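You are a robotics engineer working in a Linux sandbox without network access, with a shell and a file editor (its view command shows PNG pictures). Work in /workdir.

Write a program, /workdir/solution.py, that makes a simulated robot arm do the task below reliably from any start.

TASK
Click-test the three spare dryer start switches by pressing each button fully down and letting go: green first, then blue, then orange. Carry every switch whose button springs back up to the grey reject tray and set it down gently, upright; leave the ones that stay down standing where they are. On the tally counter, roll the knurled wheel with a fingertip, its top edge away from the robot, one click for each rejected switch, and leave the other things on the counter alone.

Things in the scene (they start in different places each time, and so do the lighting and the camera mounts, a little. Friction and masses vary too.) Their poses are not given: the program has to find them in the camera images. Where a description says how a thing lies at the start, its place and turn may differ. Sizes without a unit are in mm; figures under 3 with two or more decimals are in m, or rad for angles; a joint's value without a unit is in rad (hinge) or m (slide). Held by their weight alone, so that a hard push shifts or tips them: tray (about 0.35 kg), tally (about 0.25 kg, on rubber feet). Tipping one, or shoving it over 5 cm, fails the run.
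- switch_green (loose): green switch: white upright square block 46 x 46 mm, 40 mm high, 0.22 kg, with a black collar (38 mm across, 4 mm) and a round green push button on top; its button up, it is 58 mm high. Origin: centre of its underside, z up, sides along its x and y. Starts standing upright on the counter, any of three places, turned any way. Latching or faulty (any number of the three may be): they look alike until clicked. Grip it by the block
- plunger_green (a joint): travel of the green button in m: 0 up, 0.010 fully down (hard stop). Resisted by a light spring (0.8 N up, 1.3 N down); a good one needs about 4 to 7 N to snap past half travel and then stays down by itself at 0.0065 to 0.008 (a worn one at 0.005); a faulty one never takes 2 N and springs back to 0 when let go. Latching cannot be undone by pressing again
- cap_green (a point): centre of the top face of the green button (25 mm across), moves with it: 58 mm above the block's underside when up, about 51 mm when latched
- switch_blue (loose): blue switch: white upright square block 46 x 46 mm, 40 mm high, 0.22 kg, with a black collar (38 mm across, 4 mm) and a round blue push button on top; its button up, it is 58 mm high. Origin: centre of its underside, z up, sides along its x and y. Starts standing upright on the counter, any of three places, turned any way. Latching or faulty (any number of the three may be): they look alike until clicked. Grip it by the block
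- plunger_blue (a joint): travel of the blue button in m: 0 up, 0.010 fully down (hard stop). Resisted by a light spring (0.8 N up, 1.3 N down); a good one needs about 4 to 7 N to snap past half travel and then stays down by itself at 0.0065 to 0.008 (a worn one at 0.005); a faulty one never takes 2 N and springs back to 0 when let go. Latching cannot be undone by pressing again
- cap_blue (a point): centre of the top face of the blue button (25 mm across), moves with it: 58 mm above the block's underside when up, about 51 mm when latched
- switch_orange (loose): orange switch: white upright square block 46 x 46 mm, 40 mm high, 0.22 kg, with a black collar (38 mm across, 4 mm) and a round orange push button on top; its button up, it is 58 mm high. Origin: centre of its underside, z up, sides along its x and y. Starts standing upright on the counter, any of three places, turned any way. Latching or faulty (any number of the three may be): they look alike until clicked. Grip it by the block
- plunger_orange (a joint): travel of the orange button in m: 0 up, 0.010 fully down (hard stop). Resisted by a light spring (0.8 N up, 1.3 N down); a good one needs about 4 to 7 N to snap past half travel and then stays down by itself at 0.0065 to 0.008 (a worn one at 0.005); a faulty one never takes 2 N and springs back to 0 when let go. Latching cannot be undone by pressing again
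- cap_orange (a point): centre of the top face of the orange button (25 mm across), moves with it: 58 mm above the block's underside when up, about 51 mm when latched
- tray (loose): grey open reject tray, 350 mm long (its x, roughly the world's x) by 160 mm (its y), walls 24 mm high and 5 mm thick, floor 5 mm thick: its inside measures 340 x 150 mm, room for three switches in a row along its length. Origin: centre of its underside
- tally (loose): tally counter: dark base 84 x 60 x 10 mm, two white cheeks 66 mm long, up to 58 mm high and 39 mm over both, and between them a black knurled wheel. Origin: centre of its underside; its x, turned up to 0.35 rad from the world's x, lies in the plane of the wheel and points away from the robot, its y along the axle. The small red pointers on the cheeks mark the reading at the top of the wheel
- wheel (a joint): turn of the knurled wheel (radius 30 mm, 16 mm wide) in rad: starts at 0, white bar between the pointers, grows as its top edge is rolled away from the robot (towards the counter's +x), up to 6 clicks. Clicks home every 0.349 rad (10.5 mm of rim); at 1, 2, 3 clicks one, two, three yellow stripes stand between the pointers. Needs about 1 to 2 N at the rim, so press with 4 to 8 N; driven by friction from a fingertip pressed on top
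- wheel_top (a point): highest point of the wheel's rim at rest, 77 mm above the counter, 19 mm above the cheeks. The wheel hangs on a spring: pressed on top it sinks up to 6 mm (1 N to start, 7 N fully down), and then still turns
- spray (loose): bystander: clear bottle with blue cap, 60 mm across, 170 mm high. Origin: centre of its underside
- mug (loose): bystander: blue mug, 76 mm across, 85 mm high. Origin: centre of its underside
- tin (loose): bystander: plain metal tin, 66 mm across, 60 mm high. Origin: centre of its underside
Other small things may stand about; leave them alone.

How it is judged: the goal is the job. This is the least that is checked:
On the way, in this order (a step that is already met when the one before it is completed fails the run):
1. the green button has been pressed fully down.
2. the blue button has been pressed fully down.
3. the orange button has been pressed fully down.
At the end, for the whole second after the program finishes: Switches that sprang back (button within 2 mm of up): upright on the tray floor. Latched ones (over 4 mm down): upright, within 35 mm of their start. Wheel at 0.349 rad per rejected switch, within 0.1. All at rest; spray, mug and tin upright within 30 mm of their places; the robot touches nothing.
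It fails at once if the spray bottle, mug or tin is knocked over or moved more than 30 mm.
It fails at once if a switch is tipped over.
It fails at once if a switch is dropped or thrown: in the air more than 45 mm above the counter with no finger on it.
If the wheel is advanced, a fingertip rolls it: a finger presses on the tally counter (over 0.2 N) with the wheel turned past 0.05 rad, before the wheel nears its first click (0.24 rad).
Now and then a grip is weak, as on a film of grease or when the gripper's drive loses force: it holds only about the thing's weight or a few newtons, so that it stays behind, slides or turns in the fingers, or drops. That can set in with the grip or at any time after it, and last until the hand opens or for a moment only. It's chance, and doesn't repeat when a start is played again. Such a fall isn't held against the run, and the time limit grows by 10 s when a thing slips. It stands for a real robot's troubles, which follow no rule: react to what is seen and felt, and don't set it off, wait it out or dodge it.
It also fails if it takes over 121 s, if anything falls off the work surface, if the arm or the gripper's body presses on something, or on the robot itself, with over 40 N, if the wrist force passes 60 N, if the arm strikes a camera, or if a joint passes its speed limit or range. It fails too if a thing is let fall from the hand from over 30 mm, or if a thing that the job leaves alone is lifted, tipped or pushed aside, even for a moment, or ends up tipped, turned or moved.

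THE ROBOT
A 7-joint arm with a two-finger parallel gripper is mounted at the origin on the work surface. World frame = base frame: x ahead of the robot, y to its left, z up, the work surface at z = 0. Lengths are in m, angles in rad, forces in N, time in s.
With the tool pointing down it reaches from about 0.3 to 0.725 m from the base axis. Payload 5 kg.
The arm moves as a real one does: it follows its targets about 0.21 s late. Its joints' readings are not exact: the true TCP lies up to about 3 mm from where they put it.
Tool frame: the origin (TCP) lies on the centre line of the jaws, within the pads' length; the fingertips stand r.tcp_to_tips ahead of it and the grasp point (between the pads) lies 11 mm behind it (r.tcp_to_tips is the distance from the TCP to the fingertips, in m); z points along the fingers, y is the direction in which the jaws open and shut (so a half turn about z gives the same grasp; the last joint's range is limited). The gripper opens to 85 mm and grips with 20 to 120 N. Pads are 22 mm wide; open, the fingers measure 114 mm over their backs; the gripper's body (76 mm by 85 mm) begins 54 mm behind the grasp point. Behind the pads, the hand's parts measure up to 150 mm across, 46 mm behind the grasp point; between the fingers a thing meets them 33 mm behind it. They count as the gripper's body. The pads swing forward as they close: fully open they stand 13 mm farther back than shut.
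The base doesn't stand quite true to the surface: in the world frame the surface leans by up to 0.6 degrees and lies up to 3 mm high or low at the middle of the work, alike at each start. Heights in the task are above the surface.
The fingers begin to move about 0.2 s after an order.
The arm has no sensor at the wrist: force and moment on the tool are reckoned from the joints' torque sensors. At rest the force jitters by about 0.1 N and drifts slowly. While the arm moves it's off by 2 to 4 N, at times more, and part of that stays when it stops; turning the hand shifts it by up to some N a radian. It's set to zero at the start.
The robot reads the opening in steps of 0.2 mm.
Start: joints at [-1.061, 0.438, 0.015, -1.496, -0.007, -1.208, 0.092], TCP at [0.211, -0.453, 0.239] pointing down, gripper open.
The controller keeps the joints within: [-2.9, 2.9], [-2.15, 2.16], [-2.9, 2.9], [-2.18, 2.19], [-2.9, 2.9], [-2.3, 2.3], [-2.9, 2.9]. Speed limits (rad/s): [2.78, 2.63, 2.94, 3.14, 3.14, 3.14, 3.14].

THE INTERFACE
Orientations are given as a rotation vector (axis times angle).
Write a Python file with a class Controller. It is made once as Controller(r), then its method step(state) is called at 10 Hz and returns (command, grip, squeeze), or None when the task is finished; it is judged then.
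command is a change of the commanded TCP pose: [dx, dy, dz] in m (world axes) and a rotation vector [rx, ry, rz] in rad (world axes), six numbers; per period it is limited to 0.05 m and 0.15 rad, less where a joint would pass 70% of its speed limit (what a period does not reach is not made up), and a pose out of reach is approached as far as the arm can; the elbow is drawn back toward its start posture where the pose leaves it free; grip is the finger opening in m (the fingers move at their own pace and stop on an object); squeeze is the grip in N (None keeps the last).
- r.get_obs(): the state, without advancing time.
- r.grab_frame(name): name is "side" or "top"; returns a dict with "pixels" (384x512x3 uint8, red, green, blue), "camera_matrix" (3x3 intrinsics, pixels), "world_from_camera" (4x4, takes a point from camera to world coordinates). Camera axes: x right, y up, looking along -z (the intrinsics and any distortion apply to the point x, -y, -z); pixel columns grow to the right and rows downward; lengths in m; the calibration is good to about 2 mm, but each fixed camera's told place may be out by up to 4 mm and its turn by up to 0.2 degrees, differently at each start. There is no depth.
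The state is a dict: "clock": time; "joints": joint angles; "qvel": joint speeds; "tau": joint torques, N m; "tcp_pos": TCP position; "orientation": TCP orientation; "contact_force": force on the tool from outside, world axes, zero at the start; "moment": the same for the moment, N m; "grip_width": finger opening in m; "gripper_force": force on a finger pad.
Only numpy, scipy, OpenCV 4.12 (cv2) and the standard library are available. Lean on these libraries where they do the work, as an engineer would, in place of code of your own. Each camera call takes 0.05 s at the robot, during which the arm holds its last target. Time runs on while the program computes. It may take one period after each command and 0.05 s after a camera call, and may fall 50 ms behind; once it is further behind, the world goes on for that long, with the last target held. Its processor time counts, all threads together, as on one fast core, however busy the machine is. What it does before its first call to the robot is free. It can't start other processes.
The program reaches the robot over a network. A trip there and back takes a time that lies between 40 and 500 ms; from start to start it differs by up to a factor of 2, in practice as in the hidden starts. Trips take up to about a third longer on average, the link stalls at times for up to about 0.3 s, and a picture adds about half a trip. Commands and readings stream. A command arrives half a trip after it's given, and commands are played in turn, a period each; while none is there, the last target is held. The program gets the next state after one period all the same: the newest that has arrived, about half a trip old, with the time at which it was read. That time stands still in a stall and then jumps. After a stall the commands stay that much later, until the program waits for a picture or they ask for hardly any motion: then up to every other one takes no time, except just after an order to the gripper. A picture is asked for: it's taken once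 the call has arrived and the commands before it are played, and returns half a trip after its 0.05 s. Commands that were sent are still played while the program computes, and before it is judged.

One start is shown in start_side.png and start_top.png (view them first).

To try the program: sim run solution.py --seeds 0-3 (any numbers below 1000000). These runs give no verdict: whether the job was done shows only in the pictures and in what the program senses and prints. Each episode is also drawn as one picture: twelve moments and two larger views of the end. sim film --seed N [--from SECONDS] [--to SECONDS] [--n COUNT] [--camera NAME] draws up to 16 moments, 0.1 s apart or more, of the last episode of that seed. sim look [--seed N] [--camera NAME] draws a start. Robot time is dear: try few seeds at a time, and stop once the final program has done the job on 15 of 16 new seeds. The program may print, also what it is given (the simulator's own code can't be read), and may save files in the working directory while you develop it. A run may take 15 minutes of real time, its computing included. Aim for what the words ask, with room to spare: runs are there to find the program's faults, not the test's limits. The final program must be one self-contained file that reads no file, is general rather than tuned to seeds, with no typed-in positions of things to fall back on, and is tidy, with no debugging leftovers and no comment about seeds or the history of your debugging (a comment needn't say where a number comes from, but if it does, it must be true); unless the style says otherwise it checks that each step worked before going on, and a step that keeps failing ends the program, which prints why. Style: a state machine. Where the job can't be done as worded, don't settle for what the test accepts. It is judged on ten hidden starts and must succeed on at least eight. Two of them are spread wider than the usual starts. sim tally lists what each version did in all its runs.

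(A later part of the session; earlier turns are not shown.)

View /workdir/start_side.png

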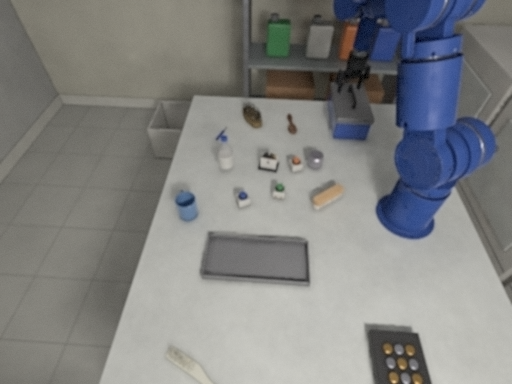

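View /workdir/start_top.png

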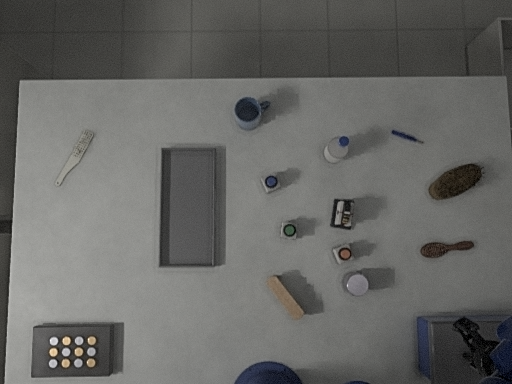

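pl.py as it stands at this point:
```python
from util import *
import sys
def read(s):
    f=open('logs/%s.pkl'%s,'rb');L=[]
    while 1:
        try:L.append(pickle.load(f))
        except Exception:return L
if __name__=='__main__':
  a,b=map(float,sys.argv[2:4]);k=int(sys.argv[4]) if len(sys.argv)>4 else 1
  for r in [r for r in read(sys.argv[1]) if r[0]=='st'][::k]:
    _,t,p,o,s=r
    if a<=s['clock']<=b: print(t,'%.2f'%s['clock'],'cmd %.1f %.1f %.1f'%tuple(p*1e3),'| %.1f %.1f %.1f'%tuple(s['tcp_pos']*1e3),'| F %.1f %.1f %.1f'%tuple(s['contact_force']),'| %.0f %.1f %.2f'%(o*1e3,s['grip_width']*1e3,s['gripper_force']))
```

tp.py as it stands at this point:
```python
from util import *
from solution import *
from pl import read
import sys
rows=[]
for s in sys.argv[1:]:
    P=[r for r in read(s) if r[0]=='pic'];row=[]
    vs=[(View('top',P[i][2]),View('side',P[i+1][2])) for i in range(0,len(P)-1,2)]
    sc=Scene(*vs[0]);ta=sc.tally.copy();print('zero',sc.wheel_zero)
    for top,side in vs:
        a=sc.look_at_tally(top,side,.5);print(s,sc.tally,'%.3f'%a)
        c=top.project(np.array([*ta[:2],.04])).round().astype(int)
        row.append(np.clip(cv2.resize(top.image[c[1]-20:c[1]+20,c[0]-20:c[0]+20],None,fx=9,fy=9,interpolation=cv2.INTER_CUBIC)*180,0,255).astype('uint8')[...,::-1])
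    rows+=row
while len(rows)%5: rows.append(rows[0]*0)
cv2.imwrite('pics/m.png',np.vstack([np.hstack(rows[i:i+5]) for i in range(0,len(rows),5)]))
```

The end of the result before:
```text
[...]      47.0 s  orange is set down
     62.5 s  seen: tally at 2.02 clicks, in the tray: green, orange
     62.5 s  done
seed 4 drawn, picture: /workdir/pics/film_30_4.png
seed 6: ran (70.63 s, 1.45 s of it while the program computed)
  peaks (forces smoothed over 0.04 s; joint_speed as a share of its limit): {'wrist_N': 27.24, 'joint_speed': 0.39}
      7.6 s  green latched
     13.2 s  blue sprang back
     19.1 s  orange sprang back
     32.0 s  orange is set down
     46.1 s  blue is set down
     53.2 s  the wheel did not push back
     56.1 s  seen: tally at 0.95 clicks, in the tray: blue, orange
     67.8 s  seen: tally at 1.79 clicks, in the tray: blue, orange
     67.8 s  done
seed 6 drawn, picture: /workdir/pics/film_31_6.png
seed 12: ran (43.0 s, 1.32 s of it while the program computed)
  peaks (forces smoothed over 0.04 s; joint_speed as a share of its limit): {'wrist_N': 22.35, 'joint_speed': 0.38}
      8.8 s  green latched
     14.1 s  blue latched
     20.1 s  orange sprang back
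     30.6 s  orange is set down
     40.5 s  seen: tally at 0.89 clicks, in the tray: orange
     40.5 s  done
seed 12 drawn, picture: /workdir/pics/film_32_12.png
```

```bash
cd /workdir; for s in 2 4 6 12; do echo S$s; python3 pl.py $s 0 130 2 | awk '$1=="roll" && $NF>0.0'; python3 tp.py $s; done;  python3 pl.py 4 0 130 1 | awk '$14>25'
```

```text
S2
roll 54.50 cmd 462.9 -355.7 78.9 | 463.0 -356.0 83.2 | F 0.3 -0.1 0.5 | 0 0.0 0.34
roll 54.71 cmd 462.9 -355.7 77.9 | 463.0 -356.0 82.2 | F -0.2 -0.5 1.4 | 0 0.0 0.82
roll 54.96 cmd 463.3 -355.9 77.9 | 463.1 -356.0 81.0 | F -0.6 -0.1 3.1 | 0 0.0 1.43
roll 55.13 cmd 465.5 -357.3 77.9 | 463.2 -356.1 79.9 | F -0.7 0.3 4.3 | 0 0.0 1.97
roll 55.30 cmd 468.7 -359.2 77.9 | 463.2 -356.1 78.9 | F -0.4 1.3 5.6 | 0 0.0 2.44
roll 55.54 cmd 471.6 -361.0 77.9 | 463.3 -356.2 78.2 | F 0.1 0.8 5.8 | 0 0.0 2.79
roll 55.74 cmd 472.9 -361.8 77.9 | 464.0 -356.6 77.8 | F 0.2 1.1 5.7 | 0 0.0 2.97
roll 55.86 cmd 472.9 -361.8 77.9 | 466.3 -358.0 78.8 | F -2.1 1.6 6.3 | 0 0.0 2.43
roll 56.16 cmd 472.9 -361.8 79.4 | 472.5 -361.7 80.7 | F 1.3 1.5 2.4 | 0 0.0 1.61
roll 56.37 cmd 472.9 -361.8 87.7 | 472.7 -361.9 78.4 | F 1.4 1.1 4.1 | 0 -0.0 2.58
roll 56.52 cmd 472.9 -361.8 96.0 | 473.0 -362.1 78.4 | F 1.0 1.7 3.6 | 0 -0.0 2.57
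roll 56.77 cmd 472.9 -361.8 97.4 | 472.9 -362.0 78.2 | F 0.9 0.0 3.5 | 0 -0.0 2.71
roll 56.95 cmd 472.9 -361.8 97.4 | 470.8 -360.6 78.7 | F 1.3 -0.3 3.2 | 0 -0.0 2.37
roll 59.92 cmd 464.2 -356.4 77.9 | 464.3 -356.9 82.7 | F 0.8 0.5 1.9 | 0 0.0 0.70
roll 60.16 cmd 467.1 -358.2 77.9 | 464.5 -356.9 80.1 | F -1.4 1.0 3.8 | 0 0.0 1.98
roll 60.34 cmd 470.3 -360.2 77.9 | 463.7 -356.5 79.0 | F -0.3 -0.6 4.7 | 0 0.0 2.42
roll 60.55 cmd 472.6 -361.6 77.9 | 463.4 -356.2 77.4 | F 1.0 0.4 9.7 | 0 0.0 4.90
roll 60.73 cmd 472.9 -361.8 77.9 | 467.1 -358.5 77.3 | F -0.1 1.6 10.8 | 0 0.0 5.83
roll 60.92 cmd 472.9 -361.8 77.9 | 470.1 -360.3 77.2 | F -0.8 0.3 14.8 | 0 -0.0 7.07
roll 61.13 cmd 472.9 -361.8 83.0 | 472.7 -361.9 77.0 | F 0.6 -1.2 10.7 | 0 -0.0 5.95
roll 61.36 cmd 472.9 -361.8 92.4 | 473.3 -362.2 77.0 | F 2.3 -0.6 10.5 | 0 -0.0 5.38
roll 61.50 cmd 472.9 -361.8 97.4 | 473.3 -362.2 77.0 | F 2.2 -1.2 9.9 | 0 -0.0 5.02
roll 61.74 cmd 472.9 -361.8 97.4 | 471.5 -361.0 77.8 | F -0.0 -1.8 6.1 | 0 -0.0 2.90
roll 68.52 cmd 466.3 -357.8 77.9 | 464.5 -357.4 82.9 | F 1.5 0.7 0.5 | 0 0.0 0.62
roll 68.73 cmd 469.1 -359.5 77.9 | 466.2 -358.7 80.4 | F 0.4 2.1 4.6 | 0 0.0 1.80
roll 68.89 cmd 471.0 -360.6 77.9 | 466.6 -358.8 79.6 | F 1.2 -0.1 4.4 | 0 0.0 2.16
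roll 69.12 cmd 471.0 -360.6 77.9 | 466.3 -358.6 78.9 | F 1.5 -1.0 5.0 | 0 0.0 2.55
roll 69.33 cmd 471.0 -360.6 79.4 | 467.6 -359.4 77.4 | F -1.1 0.7 11.5 | 0 0.0 5.28
roll 69.53 cmd 471.0 -360.6 87.7 | 470.9 -361.6 77.3 | F 0.1 2.5 9.3 | 0 0.0 4.83
roll 69.67 cmd 471.0 -360.6 96.0 | 471.2 -361.9 77.3 | F 0.5 3.0 8.5 | 0 0.0 4.52
roll 69.89 cmd 471.0 -360.6 97.4 | 470.5 -361.2 78.0 | F -0.2 0.3 5.8 | 0 0.0 2.86
zero -0.004999999999999671
2 [ 0.4684 -0.359  -0.547 ] -0.020
2 [ 0.4686 -0.3592 -0.5428] 0.520
2 [ 0.4685 -0.3593 -0.5495] 0.665
S4
roll 52.73 cmd 524.8 -330.9 78.6 | 524.9 -331.3 83.7 | F 4.6 -1.1 1.5 | 0 0.0 0.36
roll 52.94 cmd 524.8 -330.9 78.6 | 524.9 -331.3 82.6 | F 4.2 0.5 2.1 | 0 0.0 0.84
roll 53.12 cmd 526.1 -330.3 78.6 | 524.9 -331.3 81.7 | F 4.0 -0.5 2.4 | 0 -0.0 1.27
roll 53.34 cmd 529.2 -328.8 78.6 | 525.0 -331.3 80.3 | F 3.8 0.5 4.8 | 0 -0.0 1.98
roll 53.45 cmd 532.6 -327.2 78.6 | 524.9 -331.3 79.6 | F 5.0 -0.4 6.1 | 0 -0.0 2.29
roll 53.73 cmd 534.9 -326.0 78.6 | 525.6 -331.1 79.3 | F 3.2 2.6 4.8 | 0 -0.0 2.44
roll 53.93 cmd 535.3 -325.9 78.6 | 528.8 -330.3 79.1 | F 3.0 2.3 5.3 | 0 -0.0 2.64
roll 54.10 cmd 535.3 -325.9 78.6 | 532.6 -329.6 79.1 | F 2.2 3.1 5.6 | 0 0.0 2.78
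roll 54.33 cmd 535.3 -325.9 83.7 | 536.3 -328.1 79.1 | F 2.6 2.2 5.3 | 0 0.0 2.84
roll 54.53 cmd 535.3 -325.9 93.1 | 537.9 -327.2 79.0 | F 2.1 2.5 5.3 | 0 0.0 2.86
roll 54.73 cmd 535.3 -325.9 98.1 | 538.2 -326.8 79.1 | F 1.6 3.1 5.9 | 0 0.0 2.72
roll 54.93 cmd 535.3 -325.9 98.1 | 536.8 -325.9 80.4 | F 4.7 -1.5 4.7 | 0 0.0 1.88
roll 57.92 cmd 526.1 -330.3 78.6 | 525.2 -332.4 83.5 | F 4.0 0.0 1.1 | 0 0.0 0.46
roll 58.11 cmd 529.2 -328.8 78.6 | 526.1 -332.4 81.3 | F 2.4 0.7 3.8 | 0 0.0 1.53
roll 58.29 cmd 532.6 -327.2 78.6 | 526.4 -332.1 80.5 | F 2.6 0.3 4.5 | 0 0.0 1.88
roll 58.53 cmd 534.9 -326.0 78.6 | 526.2 -331.3 79.2 | F 4.8 -3.3 5.7 | 0 0.0 2.56
roll 58.71 cmd 535.3 -325.9 78.6 | 526.5 -330.3 77.9 | F 4.6 -4.3 12.1 | 0 0.0 5.68
roll 58.88 cmd 535.3 -325.9 78.6 | 529.8 -329.7 77.9 | F 5.6 -0.6 7.4 | 0 0.0 3.33
roll 59.10 cmd 535.3 -325.9 83.7 | 534.3 -327.6 77.8 | F 4.4 -0.5 9.4 | 0 0.0 4.65
roll 59.31 cmd 535.3 -325.9 93.1 | 535.3 -327.1 77.8 | F 4.7 -0.2 11.5 | 0 0.0 5.06
roll 59.51 cmd 535.3 -325.9 98.1 | 535.3 -327.0 77.8 | F 5.1 -0.4 9.9 | 0 0.0 4.43
roll 59.69 cmd 535.3 -325.9 98.1 | 534.7 -326.9 78.4 | F 6.9 -2.5 6.0 | 0 0.0 2.93
zero 0.010000000000000342
4 [ 0.5303 -0.3284  0.452 ] -0.010
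4 [ 0.5305 -0.3281  0.4423] 0.710
S6
roll 50.52 cmd 665.4 -183.0 82.0 | 665.2 -183.3 84.2 | F 1.0 0.6 1.0 | 0 0.0 0.54
roll 50.95 cmd 665.4 -183.0 79.3 | 664.5 -183.1 84.6 | F 0.4 -0.6 -0.6 | 0 0.0 0.31
roll 51.07 cmd 666.9 -182.8 79.3 | 664.9 -183.1 84.0 | F -0.8 0.8 0.1 | 0 -0.0 0.62
roll 51.33 cmd 670.3 -182.2 79.3 | 665.6 -183.1 82.0 | F -1.7 2.2 1.9 | 0 -0.0 1.61
roll 51.50 cmd 674.0 -181.6 79.3 | 665.6 -183.2 80.8 | F -0.9 2.4 4.9 | 0 -0.0 2.19
roll 51.73 cmd 676.6 -181.2 79.3 | 666.0 -183.2 80.1 | F -1.3 3.2 5.2 | 0 -0.0 2.52
roll 51.94 cmd 677.0 -181.2 79.3 | 667.8 -182.7 80.2 | F -1.8 2.4 4.7 | 0 -0.0 2.28
roll 52.08 cmd 677.0 -181.2 79.3 | 672.6 -183.0 84.1 | F -0.5 1.9 1.1 | 0 -0.0 0.50
roll 52.34 cmd 677.0 -181.2 84.4 | 675.4 -182.4 80.3 | F -0.7 -2.5 4.7 | 0 -0.0 2.47
roll 52.54 cmd 677.0 -181.2 93.8 | 677.0 -182.1 79.9 | F -0.2 -2.8 5.7 | 0 -0.0 2.57
roll 52.73 cmd 677.0 -181.2 98.8 | 677.3 -182.1 80.0 | F -0.6 -1.9 5.2 | 0 -0.0 2.55
roll 52.94 cmd 677.0 -181.2 98.8 | 676.7 -182.0 79.9 | F -1.0 -1.9 4.8 | 0 -0.0 2.62
roll 53.12 cmd 677.0 -181.2 98.8 | 675.2 -181.5 81.3 | F 0.4 -1.8 2.4 | 0 -0.0 1.92
roll 62.27 cmd 666.2 -183.3 80.4 | 666.9 -183.5 85.0 | F -0.1 0.5 -0.4 | 0 0.0 0.20
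roll 62.52 cmd 666.2 -183.3 79.6 | 666.9 -183.4 83.3 | F 0.1 0.3 1.8 | 0 0.0 1.05
roll 62.72 cmd 666.5 -183.3 79.6 | 666.7 -183.2 82.3 | F 1.0 -1.3 3.0 | 0 -0.0 1.51
roll 62.92 cmd 668.8 -182.9 79.6 | 666.7 -183.1 81.1 | F 1.2 -3.2 3.6 | 0 -0.0 2.12
roll 63.12 cmd 672.3 -182.4 79.6 | 666.6 -183.2 80.3 | F 0.6 -2.6 5.6 | 0 -0.0 2.41
roll 63.29 cmd 675.7 -181.9 79.6 | 666.3 -183.2 79.6 | F 0.6 -3.8 7.0 | 0 -0.0 2.79
roll 63.52 cmd 678.0 -181.5 79.6 | 669.3 -183.0 78.6 | F -0.2 -1.9 12.8 | 0 -0.0 5.77
roll 63.72 cmd 678.3 -181.5 79.6 | 672.9 -182.6 78.5 | F -2.3 0.6 14.6 | 0 -0.0 7.52
roll 63.92 cmd 678.3 -181.5 79.6 | 676.2 -182.3 78.4 | F -2.1 4.4 16.5 | 0 -0.0 8.07
roll 64.07 cmd 678.3 -181.5 84.6 | 677.9 -182.2 78.3 | F -2.0 4.5 15.7 | 0 -0.0 8.38
roll 64.31 cmd 678.3 -181.5 94.0 | 678.7 -182.1 78.3 | F -1.0 4.2 16.3 | 0 -0.0 8.01
roll 64.48 cmd 678.3 -181.5 99.1 | 678.7 -182.0 78.5 | F -0.8 3.5 13.4 | 0 -0.0 6.68
roll 64.71 cmd 678.3 -181.5 99.1 | 676.9 -181.9 79.8 | F -1.7 -0.6 4.9 | 0 -0.0 2.62
zero -0.01499999999999968
6 [ 0.6714 -0.182   0.1534] -0.010
6 [ 0.6726 -0.1824  0.1539] 0.320
6 [ 0.6728 -0.1823  0.1513] 0.610
S12
roll 35.53 cmd 664.1 -181.7 79.6 | 664.3 -181.3 84.5 | F 0.2 -0.5 1.1 | 0 -0.0 0.42
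roll 35.73 cmd 664.1 -181.7 79.6 | 664.7 -181.0 83.9 | F 0.0 -1.0 2.6 | 0 -0.0 0.72
roll 35.94 cmd 665.5 -181.3 79.6 | 664.7 -180.7 81.9 | F -0.1 -2.1 3.9 | 0 -0.0 1.75
roll 36.14 cmd 668.7 -180.3 79.6 | 664.1 -181.4 80.4 | F -0.6 0.4 4.9 | 0 -0.0 2.42
roll 36.33 cmd 672.3 -179.2 79.6 | 664.2 -181.4 79.7 | F -0.8 1.5 5.6 | 0 -0.0 2.80
roll 36.33 cmd 674.8 -178.4 79.6 | 664.2 -181.4 79.6 | F -0.7 1.5 5.4 | 0 -0.0 2.85
roll 36.73 cmd 675.2 -178.2 79.6 | 670.2 -180.1 78.4 | F -1.9 5.2 17.0 | 0 -0.0 8.64
roll 36.93 cmd 675.2 -178.2 79.6 | 672.3 -180.2 78.6 | F -2.3 6.3 16.8 | 0 -0.0 8.61
roll 37.11 cmd 675.2 -178.2 84.7 | 674.3 -179.9 78.6 | F -4.0 7.6 21.9 | 0 -0.0 10.22
roll 37.34 cmd 675.2 -178.2 94.1 | 675.1 -179.6 78.6 | F -3.1 6.1 20.1 | 0 -0.0 9.52
roll 37.51 cmd 675.2 -178.2 99.1 | 674.6 -179.5 79.0 | F -1.7 3.4 10.5 | 0 -0.0 5.02
roll 37.73 cmd 675.2 -178.2 99.1 | 672.8 -179.5 81.1 | F 0.7 -2.4 4.6 | 0 0.0 1.91
zero -0.009999999999999676
12 [ 0.6698 -0.18    0.3016] -0.005
12 [ 0.6697 -0.1806  0.3008] 0.290
```

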